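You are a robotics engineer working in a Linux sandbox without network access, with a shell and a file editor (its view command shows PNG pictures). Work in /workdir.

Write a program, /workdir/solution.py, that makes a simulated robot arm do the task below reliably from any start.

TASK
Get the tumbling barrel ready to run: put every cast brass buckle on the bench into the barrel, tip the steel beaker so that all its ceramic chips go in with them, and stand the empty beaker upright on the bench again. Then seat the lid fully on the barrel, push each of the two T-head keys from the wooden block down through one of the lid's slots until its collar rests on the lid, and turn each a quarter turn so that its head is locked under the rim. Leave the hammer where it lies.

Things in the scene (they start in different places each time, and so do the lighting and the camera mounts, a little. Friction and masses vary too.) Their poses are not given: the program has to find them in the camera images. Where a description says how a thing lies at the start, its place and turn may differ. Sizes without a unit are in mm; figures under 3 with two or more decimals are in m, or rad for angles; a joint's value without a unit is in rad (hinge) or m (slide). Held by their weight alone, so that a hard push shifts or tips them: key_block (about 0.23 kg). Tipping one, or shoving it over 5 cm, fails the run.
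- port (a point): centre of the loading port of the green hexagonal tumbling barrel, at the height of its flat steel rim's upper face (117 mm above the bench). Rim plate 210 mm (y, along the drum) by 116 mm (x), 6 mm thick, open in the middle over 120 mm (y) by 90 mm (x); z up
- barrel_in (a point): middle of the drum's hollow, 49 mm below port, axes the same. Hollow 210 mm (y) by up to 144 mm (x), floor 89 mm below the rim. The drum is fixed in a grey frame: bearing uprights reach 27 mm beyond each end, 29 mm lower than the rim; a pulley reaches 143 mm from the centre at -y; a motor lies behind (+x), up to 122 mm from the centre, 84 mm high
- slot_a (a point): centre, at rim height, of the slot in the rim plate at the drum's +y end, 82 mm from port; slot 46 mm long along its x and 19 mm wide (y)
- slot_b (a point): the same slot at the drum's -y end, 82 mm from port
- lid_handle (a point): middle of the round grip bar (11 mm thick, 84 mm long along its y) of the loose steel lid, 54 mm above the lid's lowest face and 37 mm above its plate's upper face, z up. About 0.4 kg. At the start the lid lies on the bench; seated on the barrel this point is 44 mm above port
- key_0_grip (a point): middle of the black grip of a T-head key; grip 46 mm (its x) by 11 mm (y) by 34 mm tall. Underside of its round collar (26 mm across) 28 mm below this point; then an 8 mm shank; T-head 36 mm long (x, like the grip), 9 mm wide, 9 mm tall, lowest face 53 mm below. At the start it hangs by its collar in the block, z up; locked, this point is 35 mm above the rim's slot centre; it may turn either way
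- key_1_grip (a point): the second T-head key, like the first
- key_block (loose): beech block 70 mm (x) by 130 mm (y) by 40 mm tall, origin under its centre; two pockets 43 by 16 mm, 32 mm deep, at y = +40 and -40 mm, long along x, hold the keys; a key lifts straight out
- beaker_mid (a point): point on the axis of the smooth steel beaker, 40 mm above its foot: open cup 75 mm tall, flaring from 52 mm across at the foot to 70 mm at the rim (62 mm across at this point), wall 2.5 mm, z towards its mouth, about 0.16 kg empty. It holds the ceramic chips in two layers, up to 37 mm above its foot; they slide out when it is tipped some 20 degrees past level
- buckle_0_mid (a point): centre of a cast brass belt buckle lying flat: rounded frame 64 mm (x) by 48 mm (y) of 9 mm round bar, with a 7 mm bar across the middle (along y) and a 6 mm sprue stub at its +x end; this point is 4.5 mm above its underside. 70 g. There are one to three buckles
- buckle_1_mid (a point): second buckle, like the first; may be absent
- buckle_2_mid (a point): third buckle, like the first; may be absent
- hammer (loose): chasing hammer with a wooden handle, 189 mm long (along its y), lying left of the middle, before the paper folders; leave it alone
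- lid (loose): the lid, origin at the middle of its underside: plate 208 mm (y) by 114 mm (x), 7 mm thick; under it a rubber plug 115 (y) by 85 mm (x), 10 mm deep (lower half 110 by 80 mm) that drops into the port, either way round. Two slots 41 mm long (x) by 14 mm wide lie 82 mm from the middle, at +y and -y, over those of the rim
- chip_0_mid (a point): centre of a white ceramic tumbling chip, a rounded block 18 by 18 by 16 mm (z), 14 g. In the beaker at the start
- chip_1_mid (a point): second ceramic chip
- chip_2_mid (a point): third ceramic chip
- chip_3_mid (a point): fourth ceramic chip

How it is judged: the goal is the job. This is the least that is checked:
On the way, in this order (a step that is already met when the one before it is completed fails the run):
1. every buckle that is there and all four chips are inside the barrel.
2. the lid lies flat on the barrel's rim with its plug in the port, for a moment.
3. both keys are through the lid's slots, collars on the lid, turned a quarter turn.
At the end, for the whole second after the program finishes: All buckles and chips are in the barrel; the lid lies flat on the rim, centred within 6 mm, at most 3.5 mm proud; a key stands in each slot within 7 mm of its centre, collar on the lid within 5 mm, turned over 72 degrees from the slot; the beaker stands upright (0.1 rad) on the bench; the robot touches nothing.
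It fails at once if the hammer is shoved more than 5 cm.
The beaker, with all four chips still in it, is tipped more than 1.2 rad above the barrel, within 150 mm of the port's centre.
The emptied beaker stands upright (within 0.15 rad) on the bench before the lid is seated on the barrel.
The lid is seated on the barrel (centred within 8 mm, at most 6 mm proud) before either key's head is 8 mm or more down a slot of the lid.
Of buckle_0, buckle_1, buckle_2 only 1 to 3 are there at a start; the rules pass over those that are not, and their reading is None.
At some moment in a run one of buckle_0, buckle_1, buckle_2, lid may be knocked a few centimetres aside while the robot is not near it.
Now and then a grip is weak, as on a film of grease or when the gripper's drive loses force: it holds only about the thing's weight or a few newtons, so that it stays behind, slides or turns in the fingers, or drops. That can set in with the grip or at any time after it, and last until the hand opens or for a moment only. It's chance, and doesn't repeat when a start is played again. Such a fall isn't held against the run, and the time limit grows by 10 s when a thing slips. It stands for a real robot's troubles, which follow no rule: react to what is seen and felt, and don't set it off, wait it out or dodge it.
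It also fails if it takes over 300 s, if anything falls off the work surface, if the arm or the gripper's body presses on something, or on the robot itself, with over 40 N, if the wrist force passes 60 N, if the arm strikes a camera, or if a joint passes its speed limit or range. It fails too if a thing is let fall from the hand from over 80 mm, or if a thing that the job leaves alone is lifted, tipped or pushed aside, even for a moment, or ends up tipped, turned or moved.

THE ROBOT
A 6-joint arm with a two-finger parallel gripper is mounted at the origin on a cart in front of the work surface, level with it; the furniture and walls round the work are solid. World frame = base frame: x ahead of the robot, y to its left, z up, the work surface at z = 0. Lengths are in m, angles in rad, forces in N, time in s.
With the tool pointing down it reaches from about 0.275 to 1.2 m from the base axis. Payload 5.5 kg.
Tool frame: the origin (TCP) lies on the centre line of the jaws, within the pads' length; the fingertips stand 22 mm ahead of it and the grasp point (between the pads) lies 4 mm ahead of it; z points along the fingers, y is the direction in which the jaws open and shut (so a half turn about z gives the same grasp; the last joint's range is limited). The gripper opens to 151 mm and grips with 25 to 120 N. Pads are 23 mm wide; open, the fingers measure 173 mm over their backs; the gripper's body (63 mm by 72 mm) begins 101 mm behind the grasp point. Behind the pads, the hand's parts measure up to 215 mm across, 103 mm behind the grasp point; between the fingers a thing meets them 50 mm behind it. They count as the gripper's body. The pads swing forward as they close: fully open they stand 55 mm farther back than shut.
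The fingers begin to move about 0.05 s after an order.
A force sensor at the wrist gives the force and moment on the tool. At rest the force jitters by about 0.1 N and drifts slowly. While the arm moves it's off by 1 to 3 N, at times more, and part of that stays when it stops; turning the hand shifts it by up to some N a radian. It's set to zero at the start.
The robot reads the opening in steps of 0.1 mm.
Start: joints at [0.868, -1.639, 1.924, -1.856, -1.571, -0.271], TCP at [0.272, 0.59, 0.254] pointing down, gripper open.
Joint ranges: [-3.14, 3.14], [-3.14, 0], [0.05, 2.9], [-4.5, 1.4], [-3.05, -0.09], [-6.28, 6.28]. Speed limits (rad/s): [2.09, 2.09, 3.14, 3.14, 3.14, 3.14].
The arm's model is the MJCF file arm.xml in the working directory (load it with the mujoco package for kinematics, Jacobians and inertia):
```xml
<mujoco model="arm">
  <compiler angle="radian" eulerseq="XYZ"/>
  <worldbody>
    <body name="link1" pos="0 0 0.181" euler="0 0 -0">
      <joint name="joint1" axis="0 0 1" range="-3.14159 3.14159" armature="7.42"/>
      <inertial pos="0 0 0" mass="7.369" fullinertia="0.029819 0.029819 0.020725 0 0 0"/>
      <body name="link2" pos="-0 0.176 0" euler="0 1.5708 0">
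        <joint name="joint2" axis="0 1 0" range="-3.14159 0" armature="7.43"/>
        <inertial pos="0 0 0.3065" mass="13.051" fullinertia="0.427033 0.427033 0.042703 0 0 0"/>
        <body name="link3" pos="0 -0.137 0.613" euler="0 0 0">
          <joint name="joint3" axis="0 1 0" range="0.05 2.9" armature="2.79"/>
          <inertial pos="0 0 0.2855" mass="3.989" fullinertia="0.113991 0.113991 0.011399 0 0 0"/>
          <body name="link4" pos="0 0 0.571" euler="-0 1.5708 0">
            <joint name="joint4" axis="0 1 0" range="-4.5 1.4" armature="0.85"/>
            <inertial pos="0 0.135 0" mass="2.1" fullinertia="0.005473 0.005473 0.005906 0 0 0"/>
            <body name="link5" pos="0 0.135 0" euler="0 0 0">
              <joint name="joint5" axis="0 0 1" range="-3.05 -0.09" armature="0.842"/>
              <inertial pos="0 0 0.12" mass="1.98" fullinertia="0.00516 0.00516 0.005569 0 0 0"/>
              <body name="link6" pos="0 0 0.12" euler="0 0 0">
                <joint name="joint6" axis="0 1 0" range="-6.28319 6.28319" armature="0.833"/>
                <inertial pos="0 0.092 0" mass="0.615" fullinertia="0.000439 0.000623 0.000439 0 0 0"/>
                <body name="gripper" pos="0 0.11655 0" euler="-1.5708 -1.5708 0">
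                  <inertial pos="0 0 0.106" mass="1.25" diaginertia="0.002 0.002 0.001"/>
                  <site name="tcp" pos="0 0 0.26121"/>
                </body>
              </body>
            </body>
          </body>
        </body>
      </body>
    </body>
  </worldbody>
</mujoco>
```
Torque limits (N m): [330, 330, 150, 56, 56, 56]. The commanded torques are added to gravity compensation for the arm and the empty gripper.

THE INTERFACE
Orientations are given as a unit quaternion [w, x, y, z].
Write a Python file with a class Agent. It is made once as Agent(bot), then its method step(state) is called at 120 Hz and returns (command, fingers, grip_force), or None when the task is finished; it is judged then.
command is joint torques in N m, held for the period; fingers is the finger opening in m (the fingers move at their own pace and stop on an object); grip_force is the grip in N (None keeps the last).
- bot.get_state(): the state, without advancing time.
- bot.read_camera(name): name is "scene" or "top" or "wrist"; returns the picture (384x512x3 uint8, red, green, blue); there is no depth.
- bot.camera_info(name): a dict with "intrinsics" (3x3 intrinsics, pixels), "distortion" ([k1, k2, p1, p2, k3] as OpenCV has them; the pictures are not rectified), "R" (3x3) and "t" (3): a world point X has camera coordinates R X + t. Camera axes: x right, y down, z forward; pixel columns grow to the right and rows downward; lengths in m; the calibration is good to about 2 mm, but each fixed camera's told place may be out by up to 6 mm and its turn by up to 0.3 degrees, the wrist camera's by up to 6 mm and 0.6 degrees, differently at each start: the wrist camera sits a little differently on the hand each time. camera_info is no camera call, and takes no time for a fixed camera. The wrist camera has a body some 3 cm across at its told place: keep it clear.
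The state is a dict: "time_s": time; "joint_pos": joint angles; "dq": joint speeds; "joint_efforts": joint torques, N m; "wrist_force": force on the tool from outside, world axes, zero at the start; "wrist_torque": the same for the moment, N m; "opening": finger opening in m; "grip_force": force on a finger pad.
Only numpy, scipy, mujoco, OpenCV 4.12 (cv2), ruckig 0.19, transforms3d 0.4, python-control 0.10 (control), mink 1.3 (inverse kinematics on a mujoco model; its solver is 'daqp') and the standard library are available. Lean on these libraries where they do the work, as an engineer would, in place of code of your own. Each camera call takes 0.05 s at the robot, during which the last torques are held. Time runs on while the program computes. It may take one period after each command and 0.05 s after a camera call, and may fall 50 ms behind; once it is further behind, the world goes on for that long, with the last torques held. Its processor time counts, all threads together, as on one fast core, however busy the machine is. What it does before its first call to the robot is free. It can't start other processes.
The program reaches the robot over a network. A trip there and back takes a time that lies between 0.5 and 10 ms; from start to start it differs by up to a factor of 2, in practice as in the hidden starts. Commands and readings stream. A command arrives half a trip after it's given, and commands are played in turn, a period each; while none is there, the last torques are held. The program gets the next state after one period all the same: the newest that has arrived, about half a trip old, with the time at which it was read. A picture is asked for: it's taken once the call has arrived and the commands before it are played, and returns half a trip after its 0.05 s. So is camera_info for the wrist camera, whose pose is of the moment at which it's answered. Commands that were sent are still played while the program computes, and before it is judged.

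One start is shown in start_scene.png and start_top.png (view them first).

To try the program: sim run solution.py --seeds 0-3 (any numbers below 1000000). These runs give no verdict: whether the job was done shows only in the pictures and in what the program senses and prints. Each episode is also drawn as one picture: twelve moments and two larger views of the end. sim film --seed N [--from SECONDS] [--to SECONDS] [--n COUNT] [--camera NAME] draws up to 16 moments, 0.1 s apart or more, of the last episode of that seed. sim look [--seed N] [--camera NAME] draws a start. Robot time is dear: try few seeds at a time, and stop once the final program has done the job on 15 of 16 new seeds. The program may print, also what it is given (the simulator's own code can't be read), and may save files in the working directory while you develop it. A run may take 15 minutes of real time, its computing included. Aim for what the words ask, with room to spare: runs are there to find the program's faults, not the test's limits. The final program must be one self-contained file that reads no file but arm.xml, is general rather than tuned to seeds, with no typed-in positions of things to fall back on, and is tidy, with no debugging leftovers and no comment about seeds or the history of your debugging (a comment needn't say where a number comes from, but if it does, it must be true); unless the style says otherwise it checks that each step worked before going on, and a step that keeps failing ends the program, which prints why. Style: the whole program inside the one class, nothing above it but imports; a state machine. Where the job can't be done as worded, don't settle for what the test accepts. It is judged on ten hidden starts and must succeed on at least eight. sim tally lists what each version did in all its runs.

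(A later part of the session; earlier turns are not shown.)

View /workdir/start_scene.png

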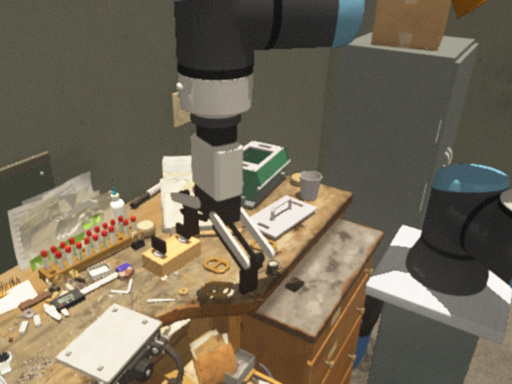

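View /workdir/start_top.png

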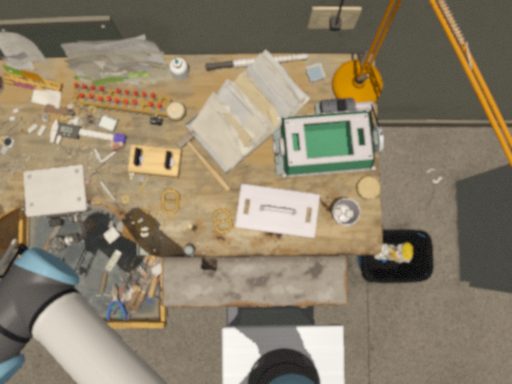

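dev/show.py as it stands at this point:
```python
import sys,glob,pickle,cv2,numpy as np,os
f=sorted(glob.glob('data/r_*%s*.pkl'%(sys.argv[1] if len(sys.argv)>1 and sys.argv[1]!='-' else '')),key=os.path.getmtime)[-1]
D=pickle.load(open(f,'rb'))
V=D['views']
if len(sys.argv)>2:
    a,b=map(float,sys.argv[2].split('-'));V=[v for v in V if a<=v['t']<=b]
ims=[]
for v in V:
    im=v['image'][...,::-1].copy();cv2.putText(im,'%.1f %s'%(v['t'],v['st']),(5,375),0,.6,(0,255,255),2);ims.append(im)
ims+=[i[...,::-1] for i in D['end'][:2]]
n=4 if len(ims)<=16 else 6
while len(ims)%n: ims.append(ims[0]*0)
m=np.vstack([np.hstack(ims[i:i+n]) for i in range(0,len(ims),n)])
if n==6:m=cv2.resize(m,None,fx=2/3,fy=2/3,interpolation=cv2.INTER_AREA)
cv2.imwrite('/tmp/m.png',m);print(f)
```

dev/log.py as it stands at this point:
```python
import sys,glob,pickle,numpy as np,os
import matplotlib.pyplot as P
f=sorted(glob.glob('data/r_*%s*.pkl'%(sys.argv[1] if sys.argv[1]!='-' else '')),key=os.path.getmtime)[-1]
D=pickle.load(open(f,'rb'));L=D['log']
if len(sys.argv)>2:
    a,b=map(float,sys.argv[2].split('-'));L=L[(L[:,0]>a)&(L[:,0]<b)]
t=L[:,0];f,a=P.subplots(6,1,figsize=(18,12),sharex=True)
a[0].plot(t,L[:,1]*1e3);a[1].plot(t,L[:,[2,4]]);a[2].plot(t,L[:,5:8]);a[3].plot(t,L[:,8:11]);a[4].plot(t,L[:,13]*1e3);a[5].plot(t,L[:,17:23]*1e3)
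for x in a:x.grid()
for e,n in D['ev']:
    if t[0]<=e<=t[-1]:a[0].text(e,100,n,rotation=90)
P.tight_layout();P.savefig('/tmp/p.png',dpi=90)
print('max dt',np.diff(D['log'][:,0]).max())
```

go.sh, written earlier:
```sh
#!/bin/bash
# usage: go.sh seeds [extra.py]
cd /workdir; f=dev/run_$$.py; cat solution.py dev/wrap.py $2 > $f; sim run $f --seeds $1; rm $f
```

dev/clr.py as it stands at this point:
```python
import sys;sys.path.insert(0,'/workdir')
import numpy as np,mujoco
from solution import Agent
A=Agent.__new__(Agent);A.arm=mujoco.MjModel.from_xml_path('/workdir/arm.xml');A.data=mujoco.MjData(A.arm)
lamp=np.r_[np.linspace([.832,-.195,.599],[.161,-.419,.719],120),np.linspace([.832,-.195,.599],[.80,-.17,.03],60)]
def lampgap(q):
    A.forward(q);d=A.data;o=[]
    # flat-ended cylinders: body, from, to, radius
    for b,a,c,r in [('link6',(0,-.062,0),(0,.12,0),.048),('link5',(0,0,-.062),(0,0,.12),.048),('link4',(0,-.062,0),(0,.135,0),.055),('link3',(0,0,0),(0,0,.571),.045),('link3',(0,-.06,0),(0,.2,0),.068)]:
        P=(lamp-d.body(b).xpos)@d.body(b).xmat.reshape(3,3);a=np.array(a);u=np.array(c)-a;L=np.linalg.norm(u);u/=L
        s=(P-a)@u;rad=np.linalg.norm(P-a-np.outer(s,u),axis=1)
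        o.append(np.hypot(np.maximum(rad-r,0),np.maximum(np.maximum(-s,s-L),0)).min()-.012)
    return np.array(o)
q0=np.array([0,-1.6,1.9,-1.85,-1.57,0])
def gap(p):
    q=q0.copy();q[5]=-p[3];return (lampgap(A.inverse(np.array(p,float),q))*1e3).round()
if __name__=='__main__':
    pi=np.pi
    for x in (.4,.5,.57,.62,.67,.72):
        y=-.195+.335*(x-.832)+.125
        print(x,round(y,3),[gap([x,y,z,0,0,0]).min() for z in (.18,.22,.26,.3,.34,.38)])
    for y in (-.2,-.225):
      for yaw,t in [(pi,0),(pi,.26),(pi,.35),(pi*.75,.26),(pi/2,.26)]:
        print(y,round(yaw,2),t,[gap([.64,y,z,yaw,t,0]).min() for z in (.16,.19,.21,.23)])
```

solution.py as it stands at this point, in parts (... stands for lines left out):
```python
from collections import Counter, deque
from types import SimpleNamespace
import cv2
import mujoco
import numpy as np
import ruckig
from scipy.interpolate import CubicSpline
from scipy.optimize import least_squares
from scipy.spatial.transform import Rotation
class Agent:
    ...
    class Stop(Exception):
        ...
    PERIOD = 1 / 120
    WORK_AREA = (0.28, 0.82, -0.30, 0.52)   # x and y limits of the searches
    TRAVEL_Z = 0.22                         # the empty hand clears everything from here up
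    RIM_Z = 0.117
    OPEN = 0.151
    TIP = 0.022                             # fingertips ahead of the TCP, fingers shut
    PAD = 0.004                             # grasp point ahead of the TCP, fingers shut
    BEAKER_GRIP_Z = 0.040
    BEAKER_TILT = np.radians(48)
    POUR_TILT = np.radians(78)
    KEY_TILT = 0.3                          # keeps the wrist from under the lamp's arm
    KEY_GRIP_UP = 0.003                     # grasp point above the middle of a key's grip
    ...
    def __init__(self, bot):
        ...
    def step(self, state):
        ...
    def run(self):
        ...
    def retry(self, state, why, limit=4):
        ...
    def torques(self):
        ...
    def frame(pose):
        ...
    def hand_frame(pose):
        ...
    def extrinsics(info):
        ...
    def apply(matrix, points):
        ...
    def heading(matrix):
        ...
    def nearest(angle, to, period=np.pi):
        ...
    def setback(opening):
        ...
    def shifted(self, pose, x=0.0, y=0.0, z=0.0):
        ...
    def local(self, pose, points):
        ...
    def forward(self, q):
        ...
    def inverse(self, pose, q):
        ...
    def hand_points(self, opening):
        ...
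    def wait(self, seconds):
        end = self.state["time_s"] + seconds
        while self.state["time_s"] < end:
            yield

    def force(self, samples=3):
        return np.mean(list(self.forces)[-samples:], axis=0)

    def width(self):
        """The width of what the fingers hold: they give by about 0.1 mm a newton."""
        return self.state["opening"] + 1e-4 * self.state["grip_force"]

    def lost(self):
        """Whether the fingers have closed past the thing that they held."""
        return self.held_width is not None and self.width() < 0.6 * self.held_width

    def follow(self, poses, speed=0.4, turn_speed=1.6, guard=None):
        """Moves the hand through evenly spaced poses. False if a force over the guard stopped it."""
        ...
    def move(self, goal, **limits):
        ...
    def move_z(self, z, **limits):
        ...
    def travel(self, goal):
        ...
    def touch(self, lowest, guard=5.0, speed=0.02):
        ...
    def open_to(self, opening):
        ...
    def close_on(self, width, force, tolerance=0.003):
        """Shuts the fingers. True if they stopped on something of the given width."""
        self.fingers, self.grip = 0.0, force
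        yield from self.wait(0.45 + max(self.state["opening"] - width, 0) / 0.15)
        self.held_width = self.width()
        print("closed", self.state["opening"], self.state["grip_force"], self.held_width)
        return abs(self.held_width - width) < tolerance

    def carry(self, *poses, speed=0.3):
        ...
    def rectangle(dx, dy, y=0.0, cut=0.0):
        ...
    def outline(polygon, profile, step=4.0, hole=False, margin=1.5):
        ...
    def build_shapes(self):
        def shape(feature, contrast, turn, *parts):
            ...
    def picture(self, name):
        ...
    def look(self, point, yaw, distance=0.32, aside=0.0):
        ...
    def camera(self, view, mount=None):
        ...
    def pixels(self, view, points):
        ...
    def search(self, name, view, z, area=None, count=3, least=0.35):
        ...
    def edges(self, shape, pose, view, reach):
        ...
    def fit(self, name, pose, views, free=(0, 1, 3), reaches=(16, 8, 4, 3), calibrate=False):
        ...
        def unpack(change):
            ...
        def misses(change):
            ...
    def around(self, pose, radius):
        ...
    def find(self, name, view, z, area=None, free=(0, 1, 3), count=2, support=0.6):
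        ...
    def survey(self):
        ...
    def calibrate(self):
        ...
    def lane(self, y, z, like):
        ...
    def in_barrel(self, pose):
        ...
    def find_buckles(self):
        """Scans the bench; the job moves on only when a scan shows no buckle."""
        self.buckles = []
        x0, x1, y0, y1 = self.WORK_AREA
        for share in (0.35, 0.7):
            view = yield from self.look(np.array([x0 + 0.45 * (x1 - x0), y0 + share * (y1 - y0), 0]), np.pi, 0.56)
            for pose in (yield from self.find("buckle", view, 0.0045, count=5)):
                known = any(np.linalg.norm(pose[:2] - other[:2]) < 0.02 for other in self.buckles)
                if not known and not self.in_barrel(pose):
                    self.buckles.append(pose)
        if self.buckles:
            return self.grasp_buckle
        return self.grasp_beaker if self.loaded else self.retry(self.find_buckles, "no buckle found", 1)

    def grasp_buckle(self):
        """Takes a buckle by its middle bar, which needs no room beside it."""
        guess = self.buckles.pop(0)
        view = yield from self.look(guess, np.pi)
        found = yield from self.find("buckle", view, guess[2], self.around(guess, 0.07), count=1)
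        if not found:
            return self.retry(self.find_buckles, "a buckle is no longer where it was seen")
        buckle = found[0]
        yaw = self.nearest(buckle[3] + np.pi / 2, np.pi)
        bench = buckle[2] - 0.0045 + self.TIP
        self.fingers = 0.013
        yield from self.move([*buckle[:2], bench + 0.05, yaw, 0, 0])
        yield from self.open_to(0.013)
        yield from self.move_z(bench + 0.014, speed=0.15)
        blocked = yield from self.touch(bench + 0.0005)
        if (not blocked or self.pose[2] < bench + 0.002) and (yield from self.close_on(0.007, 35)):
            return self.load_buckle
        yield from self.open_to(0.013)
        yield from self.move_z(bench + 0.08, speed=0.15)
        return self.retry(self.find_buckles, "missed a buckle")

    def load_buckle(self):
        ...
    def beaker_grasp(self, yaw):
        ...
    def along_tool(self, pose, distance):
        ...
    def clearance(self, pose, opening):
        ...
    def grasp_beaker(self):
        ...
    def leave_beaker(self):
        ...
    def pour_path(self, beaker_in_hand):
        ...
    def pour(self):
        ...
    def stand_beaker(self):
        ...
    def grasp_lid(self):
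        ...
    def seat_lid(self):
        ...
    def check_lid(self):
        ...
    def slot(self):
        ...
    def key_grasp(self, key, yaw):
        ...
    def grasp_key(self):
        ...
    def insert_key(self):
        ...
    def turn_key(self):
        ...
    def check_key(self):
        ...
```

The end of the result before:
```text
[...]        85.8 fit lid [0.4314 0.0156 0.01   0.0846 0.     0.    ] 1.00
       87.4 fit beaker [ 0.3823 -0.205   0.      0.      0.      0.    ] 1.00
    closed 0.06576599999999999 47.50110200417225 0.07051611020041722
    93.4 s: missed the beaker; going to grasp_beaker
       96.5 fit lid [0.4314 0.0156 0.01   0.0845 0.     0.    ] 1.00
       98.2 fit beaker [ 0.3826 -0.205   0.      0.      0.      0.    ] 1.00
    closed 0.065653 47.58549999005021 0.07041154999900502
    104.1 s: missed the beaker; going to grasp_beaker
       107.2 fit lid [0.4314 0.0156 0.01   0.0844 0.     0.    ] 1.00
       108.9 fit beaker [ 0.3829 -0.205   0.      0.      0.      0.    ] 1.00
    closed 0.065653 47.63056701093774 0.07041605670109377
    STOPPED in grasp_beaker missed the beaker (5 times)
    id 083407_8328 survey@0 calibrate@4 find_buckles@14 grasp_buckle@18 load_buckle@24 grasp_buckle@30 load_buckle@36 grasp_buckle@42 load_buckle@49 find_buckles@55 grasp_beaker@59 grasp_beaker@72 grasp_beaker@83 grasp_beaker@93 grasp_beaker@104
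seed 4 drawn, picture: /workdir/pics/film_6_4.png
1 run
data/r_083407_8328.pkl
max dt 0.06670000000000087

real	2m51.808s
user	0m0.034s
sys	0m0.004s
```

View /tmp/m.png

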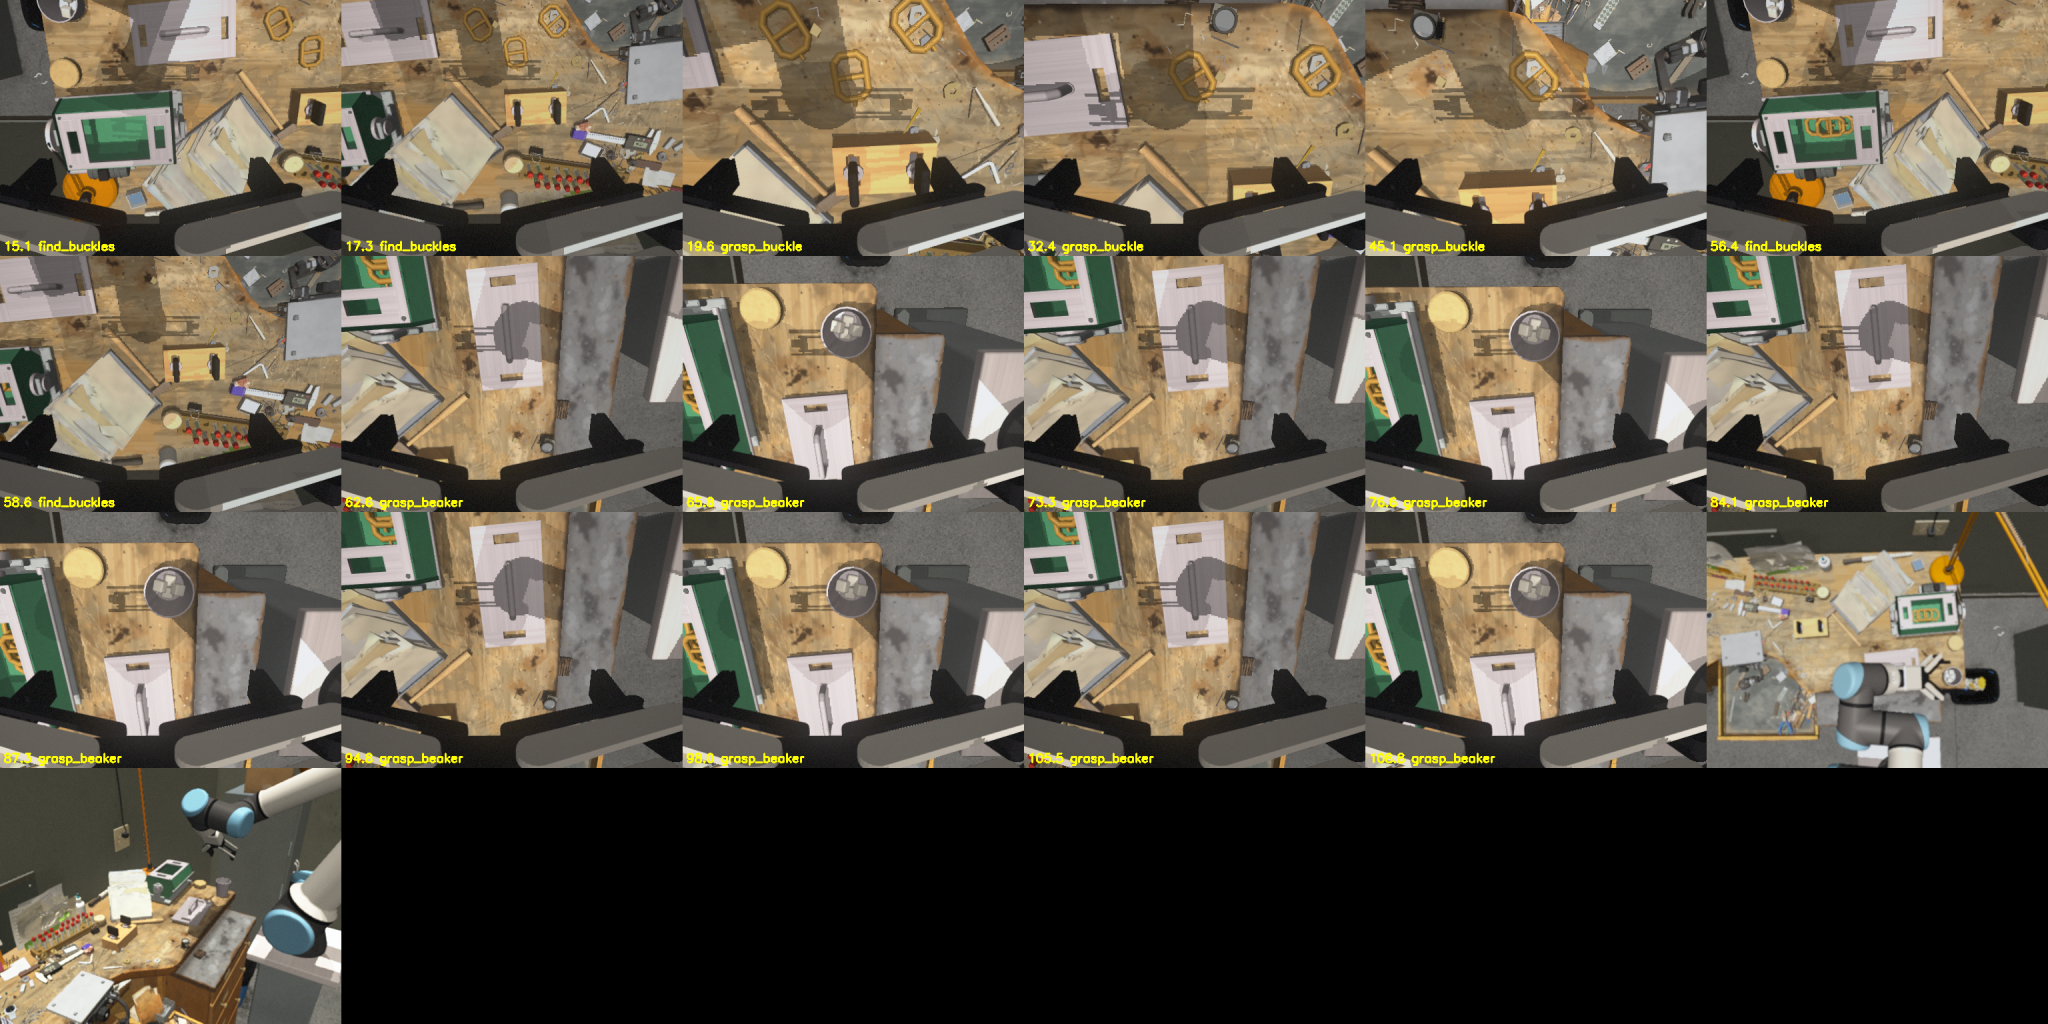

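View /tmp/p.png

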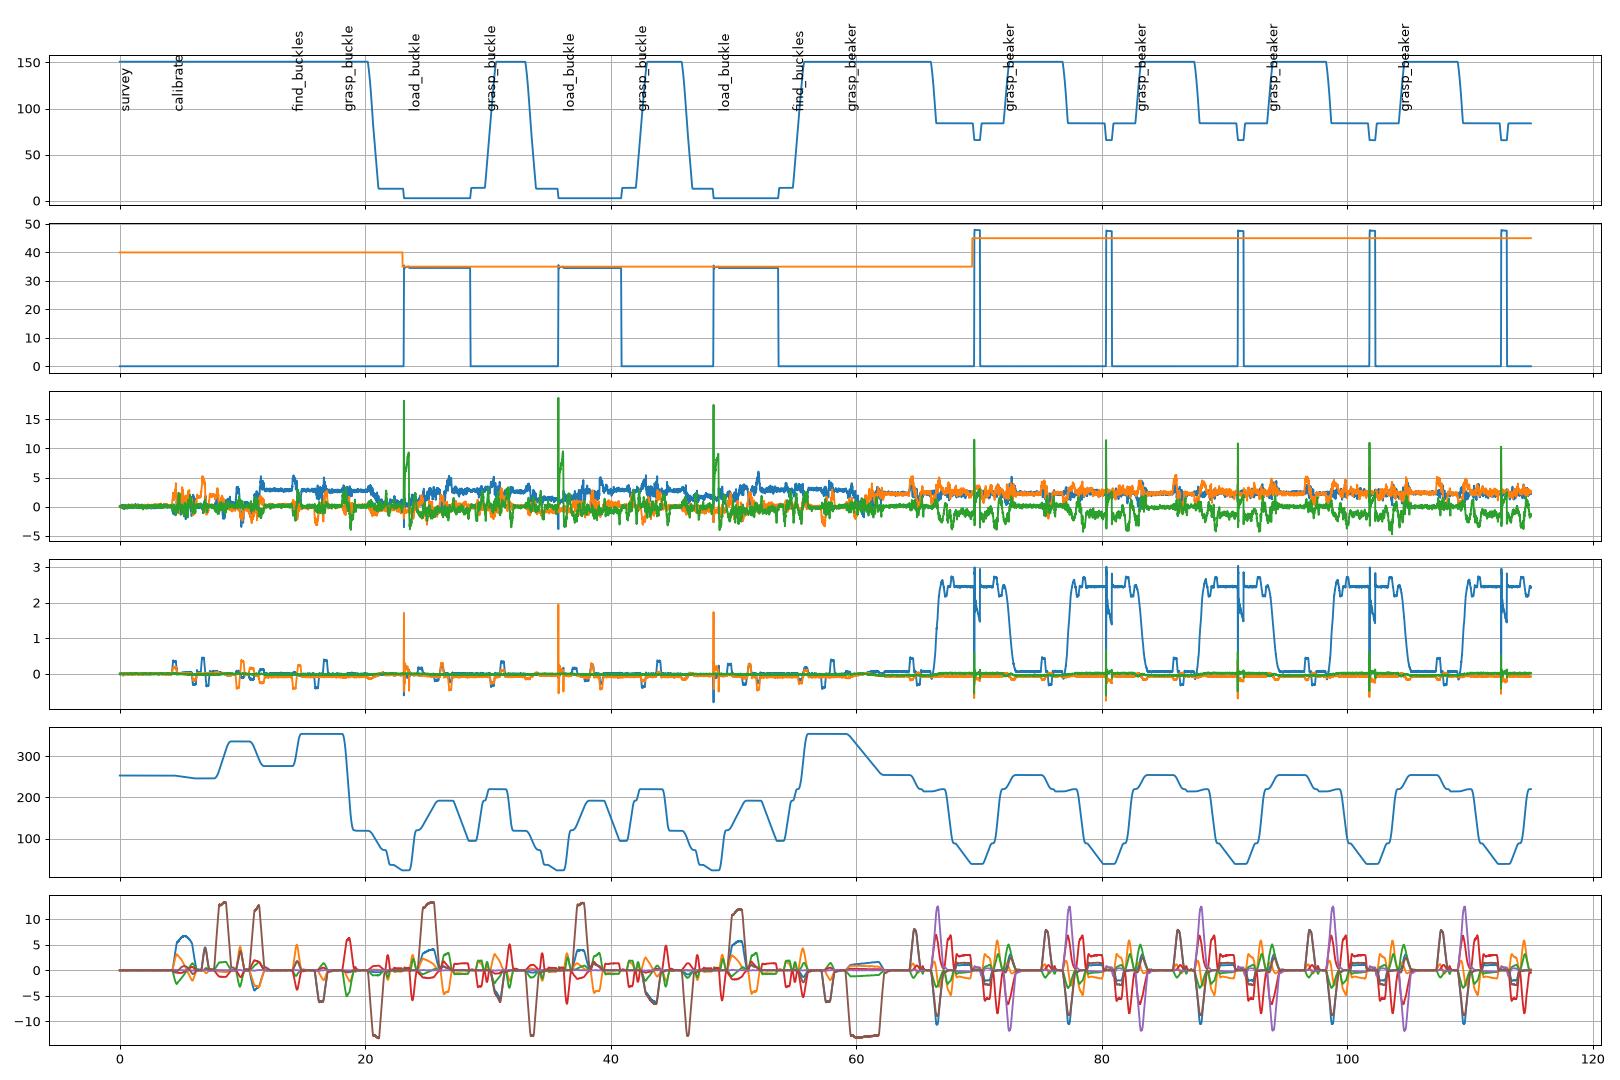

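```bash
cd /workdir; python - <<'E'
s=open('solution.py').read()
def R(a,b):
    global s
    assert s.count(a)==1,a
    s=s.replace(a,b)
R("self.held_width = self.width()",'self.held_width = self.state["opening"]')
R("""    def width(self):
        \"\"\"The width of what the fingers hold: they give by about 0.1 mm a newton.\"\"\"
        return self.state["opening"] + 1e-4 * self.state["grip_force"]

""","")
R("""self.width() < 0.6""","""self.state["opening"] < 0.5""")
R("close_on(0.007, 35)","close_on(0.005, 35, 0.0035)")
R("x0 + 0.45 * (x1 - x0)","x0 + 0.4 * (x1 - x0)")
open('solution.py','w').write(s)
E
time dev/go.sh 2; python dev/show.py - 33-300; python dev/log.py - 33-300
```

View /tmp/m.png

View /tmp/p.png

```text
seed 2: ran (106.69 s)
  peaks (forces smoothed over 0.04 s; joint_speed as a share of its limit): {'wrist_N': 34.37, 'joint_speed': 0.62}
  printed:
       13.8 fit barrel [ 0.5979 -0.13    0.117  -0.0839  0.      0.    ] 0.99
       14.0 fit barrel [ 0.6028 -0.129   0.117  -0.08    0.      0.    ] 0.96
       15.8 fit buckle [ 0.4629  0.2719  0.0045 -0.2894  0.      0.    ] 1.00
       17.8 fit buckle [ 0.463   0.2716  0.0045 -0.2905  0.      0.    ] 0.99
       19.7 fit buckle [ 0.4628  0.271   0.0045 -0.2888  0.      0.    ] 0.99
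    closed 0.002712 35.01014515757561 0.002712
       30.9 fit buckle [ 0.616  -0.1146  0.0045  1.4815  0.      0.    ] 0.71
       38.0 fit lid [0.4366 0.0198 0.01   0.0014 0.     0.    ] 0.99
       39.6 fit beaker [ 0.3835 -0.1984  0.      0.      0.      0.    ] 1.00
    closed 0.066444 47.86054605563109 0.066444
       61.4 fit beaker [ 0.3825 -0.209   0.      0.      0.      0.    ] 1.00
       67.4 fit lid [0.403  0.0608 0.01   0.0013 0.     0.    ] 1.00
    closed 0.006215 74.96745720505714 0.006215
    72.2 s: missed the lid's handle; going to grasp_lid
       75.7 fit lid [0.4029 0.0609 0.01   0.0024 0.     0.    ] 1.00
    closed 0.006215 74.58835512399673 0.006215
    80.5 s: missed the lid's handle; going to grasp_lid
       83.9 fit lid [0.4028 0.0609 0.01   0.0035 0.     0.    ] 1.00
    closed 0.006215 74.70092564821243 0.006215
    88.7 s: missed the lid's handle; going to grasp_lid
       92.2 fit lid [0.4027 0.0609 0.01   0.0041 0.     0.    ] 1.00
    closed 0.006215 74.73740860819817 0.006215
    96.9 s: missed the lid's handle; going to grasp_lid
       100.4 fit lid [0.4026 0.061  0.01   0.0044 0.     0.    ] 1.00
    closed 0.006215 74.79614228010178 0.006215
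    STOPPED in grasp_lid missed the lid's handle (5 times)
    id 083716_8328 survey@0 calibrate@4 find_buckles@14 grasp_buckle@18 load_buckle@23 find_buckles@29 grasp_beaker@33 pour@44 stand_beaker@56 grasp_lid@63 grasp_lid@72 grasp_lid@80 grasp_lid@89 grasp_lid@97
seed 2 drawn, picture: /workdir/pics/film_7_2.png
1 run
data/r_083716_8328.pkl
max dt 0.0666999999999991

real	3m11.921s
user	0m0.029s
sys	0m0.017s
```

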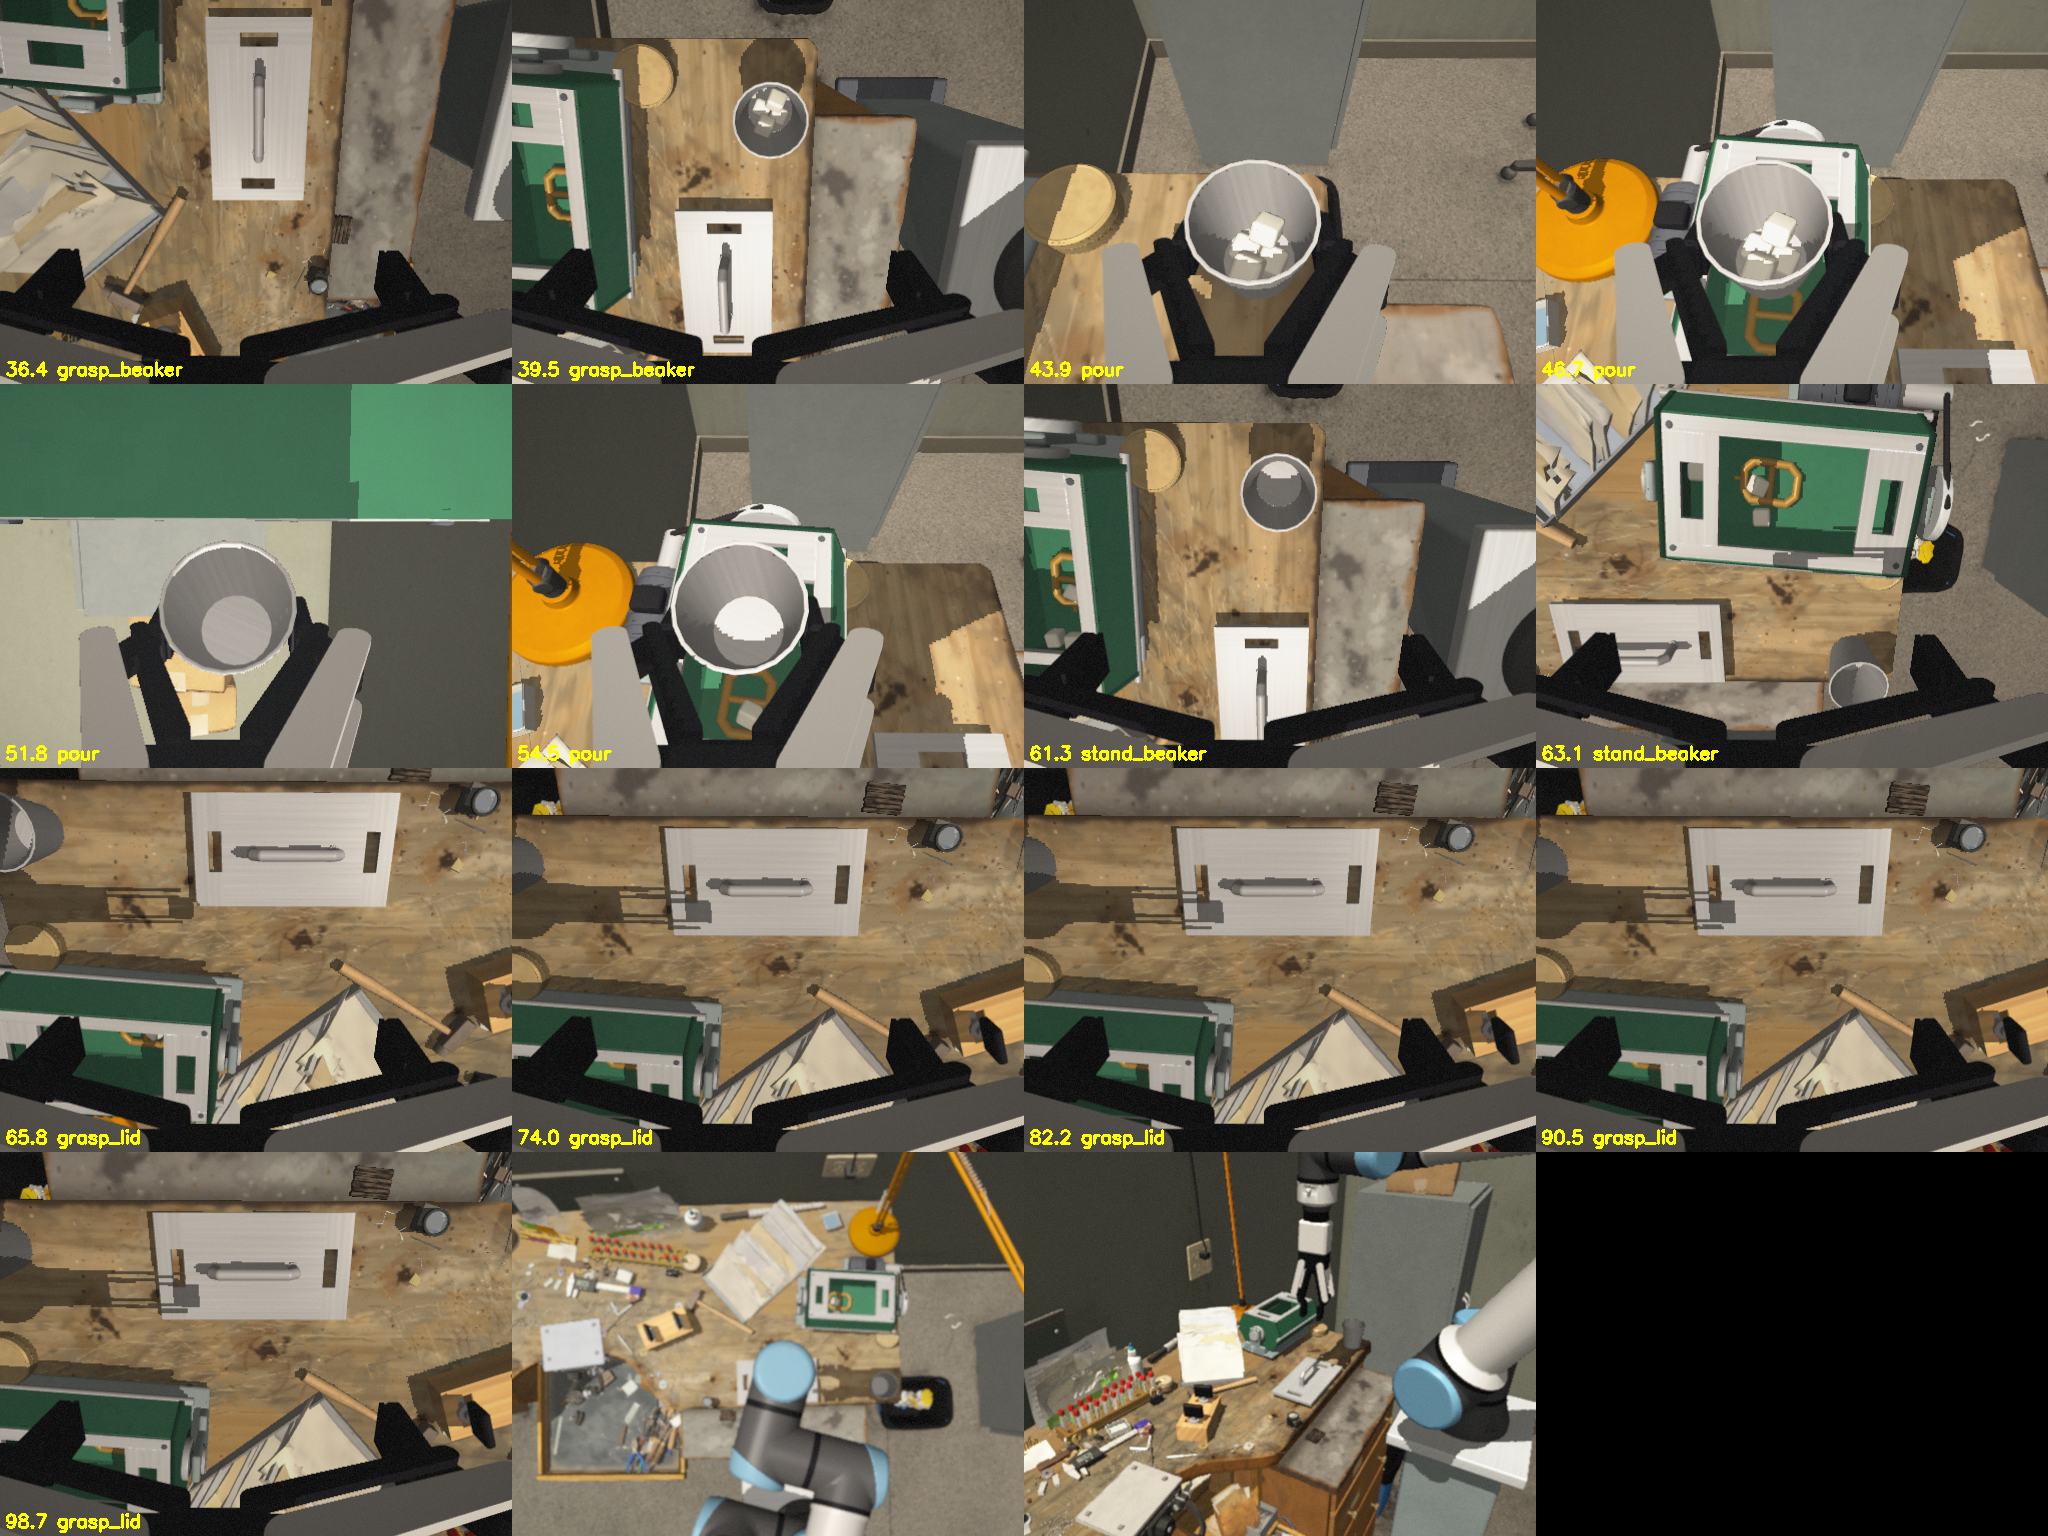

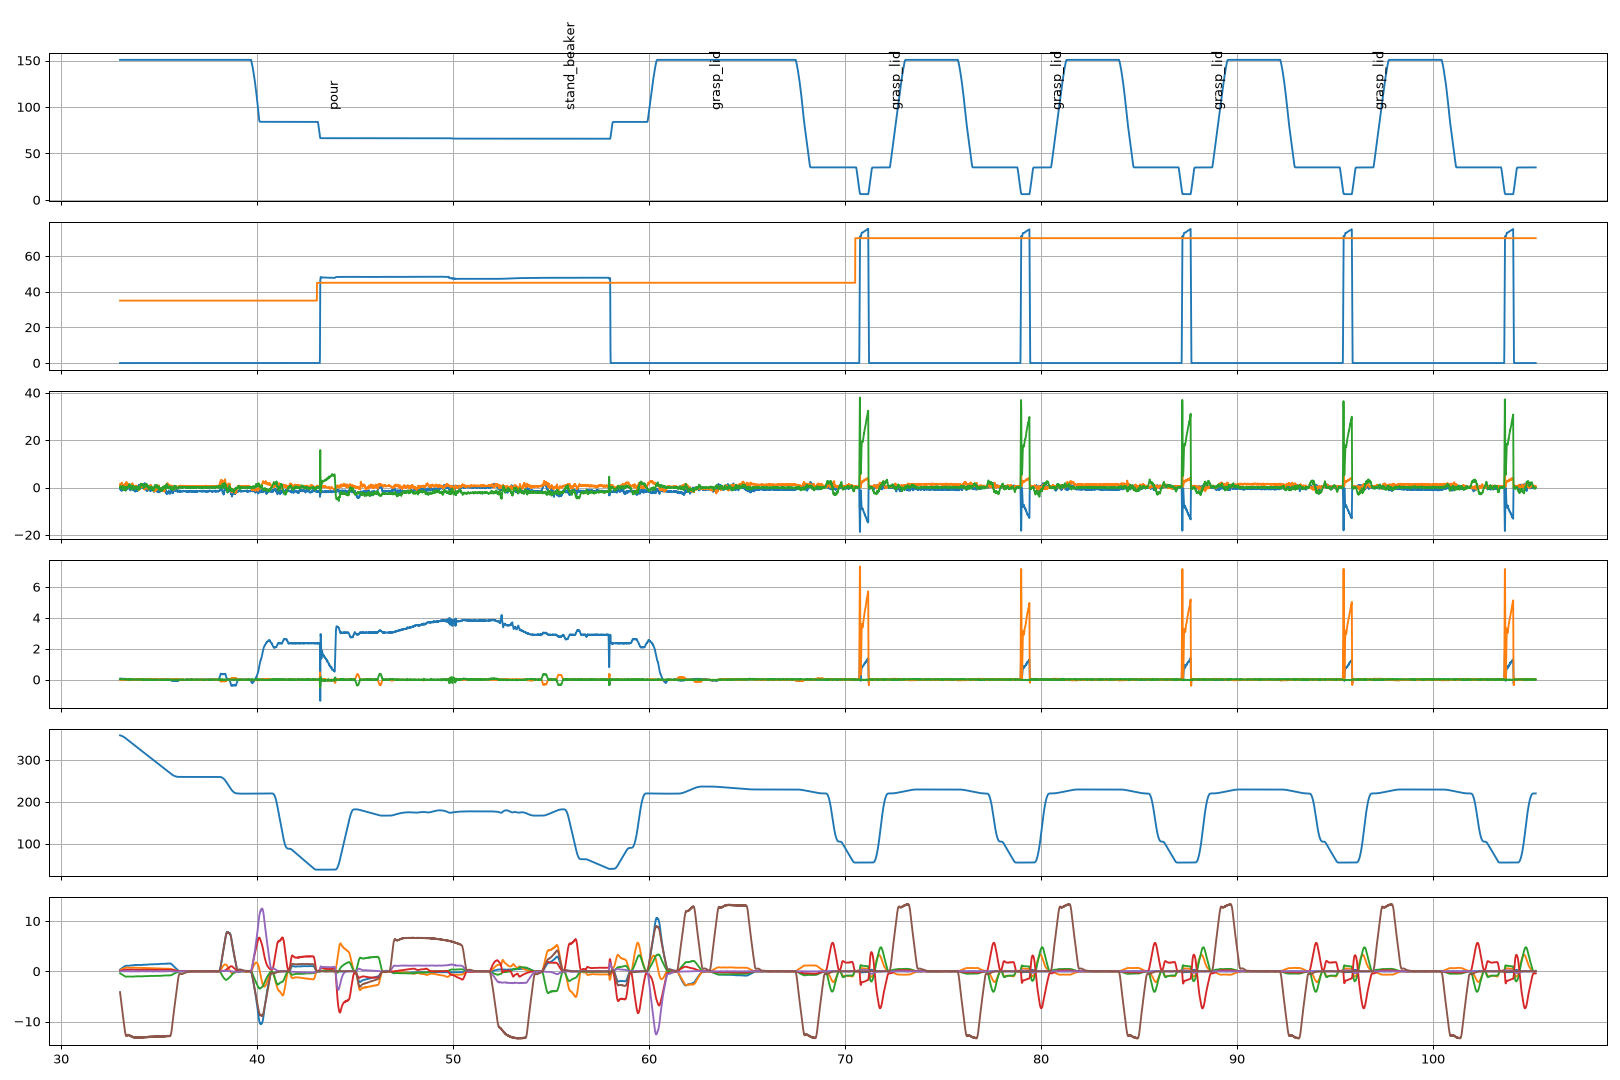

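```bash
cd /workdir; cat > dev/off.py <<'E'
import sys,glob,pickle,os,numpy as np,cv2,mujoco,importlib
sys.path.insert(0,'/workdir')
from types import SimpleNamespace
from solution import Agent
np.set_printoptions(precision=4,suppress=True,linewidth=160)
def load(tag):
    D=pickle.load(open(sorted(glob.glob('/workdir/data/r_*%s*.pkl'%tag),key=os.path.getmtime)[-1],'rb'))
    A=Agent.__new__(Agent);A.arm=mujoco.MjModel.from_xml_path('/workdir/arm.xml');A.data=mujoco.MjData(A.arm)
    A.shapes=A.build_shapes();A.mount=D['mount'];A.barrel=D['barrel'];A.wait=lambda s:iter(())
    V=[]
    for v in D['views']:
        v=SimpleNamespace(**v);l=np.log(v.image.astype(np.float32)+8);h,lo=l.max(2),l.min(2);v.grey=lo-h;v.vivid=h-lo;v.dark=-h;v.bright=h;V.append(v)
    return A,V,D
def run(g):
    try:
        while 1:next(g)
    except StopIteration as e:return e.value
def at(V,t): return min(V,key=lambda v:abs(v.t-t))
E
python - <<'E'
exec(open('/workdir/dev/off.py').read())
A,V,D=load('083716');v0=at(V,43.9)
B=np.linalg.inv(v0.hand)@A.frame([.3835,-.1984,0,0,0,0]);o=[]
a=np.linspace(0,6.283,40)
for t in (43.9,46.7,51.8,54.5):
    v=at(V,t);im=cv2.resize(v.image[130:330,130:330,::-1],None,fx=4,fy=4,interpolation=cv2.INTER_CUBIC);im=(255*(im/255.)**.6).astype(np.uint8)
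    for r,z in((.035,.075),(.0237,.0025)):
        for p in A.pixels(v,A.apply(v.hand@B,np.c_[r*np.cos(a),r*np.sin(a),a*0+z])): cv2.circle(im,tuple(((p-130)*4+1.5).astype(int)),2,(0,0,255),-1)
    for y in(-.033,.033):
      for x in (-.0115,.0115):
        for z in (.015,-.021): cv2.circle(im,tuple(((A.pixels(v,A.apply(v.hand,[x,y,z]))-130)*4).astype(int)),3,(0,255,0),-1)
    o.append(im)
cv2.imwrite('/tmp/m.png',np.vstack([np.hstack(o[:2]),np.hstack(o[2:])]))
E
python dev/log.py - 42.8-58.5
```

View /tmp/m.png

View /tmp/p.png

```text
max dt 0.0666999999999991
```

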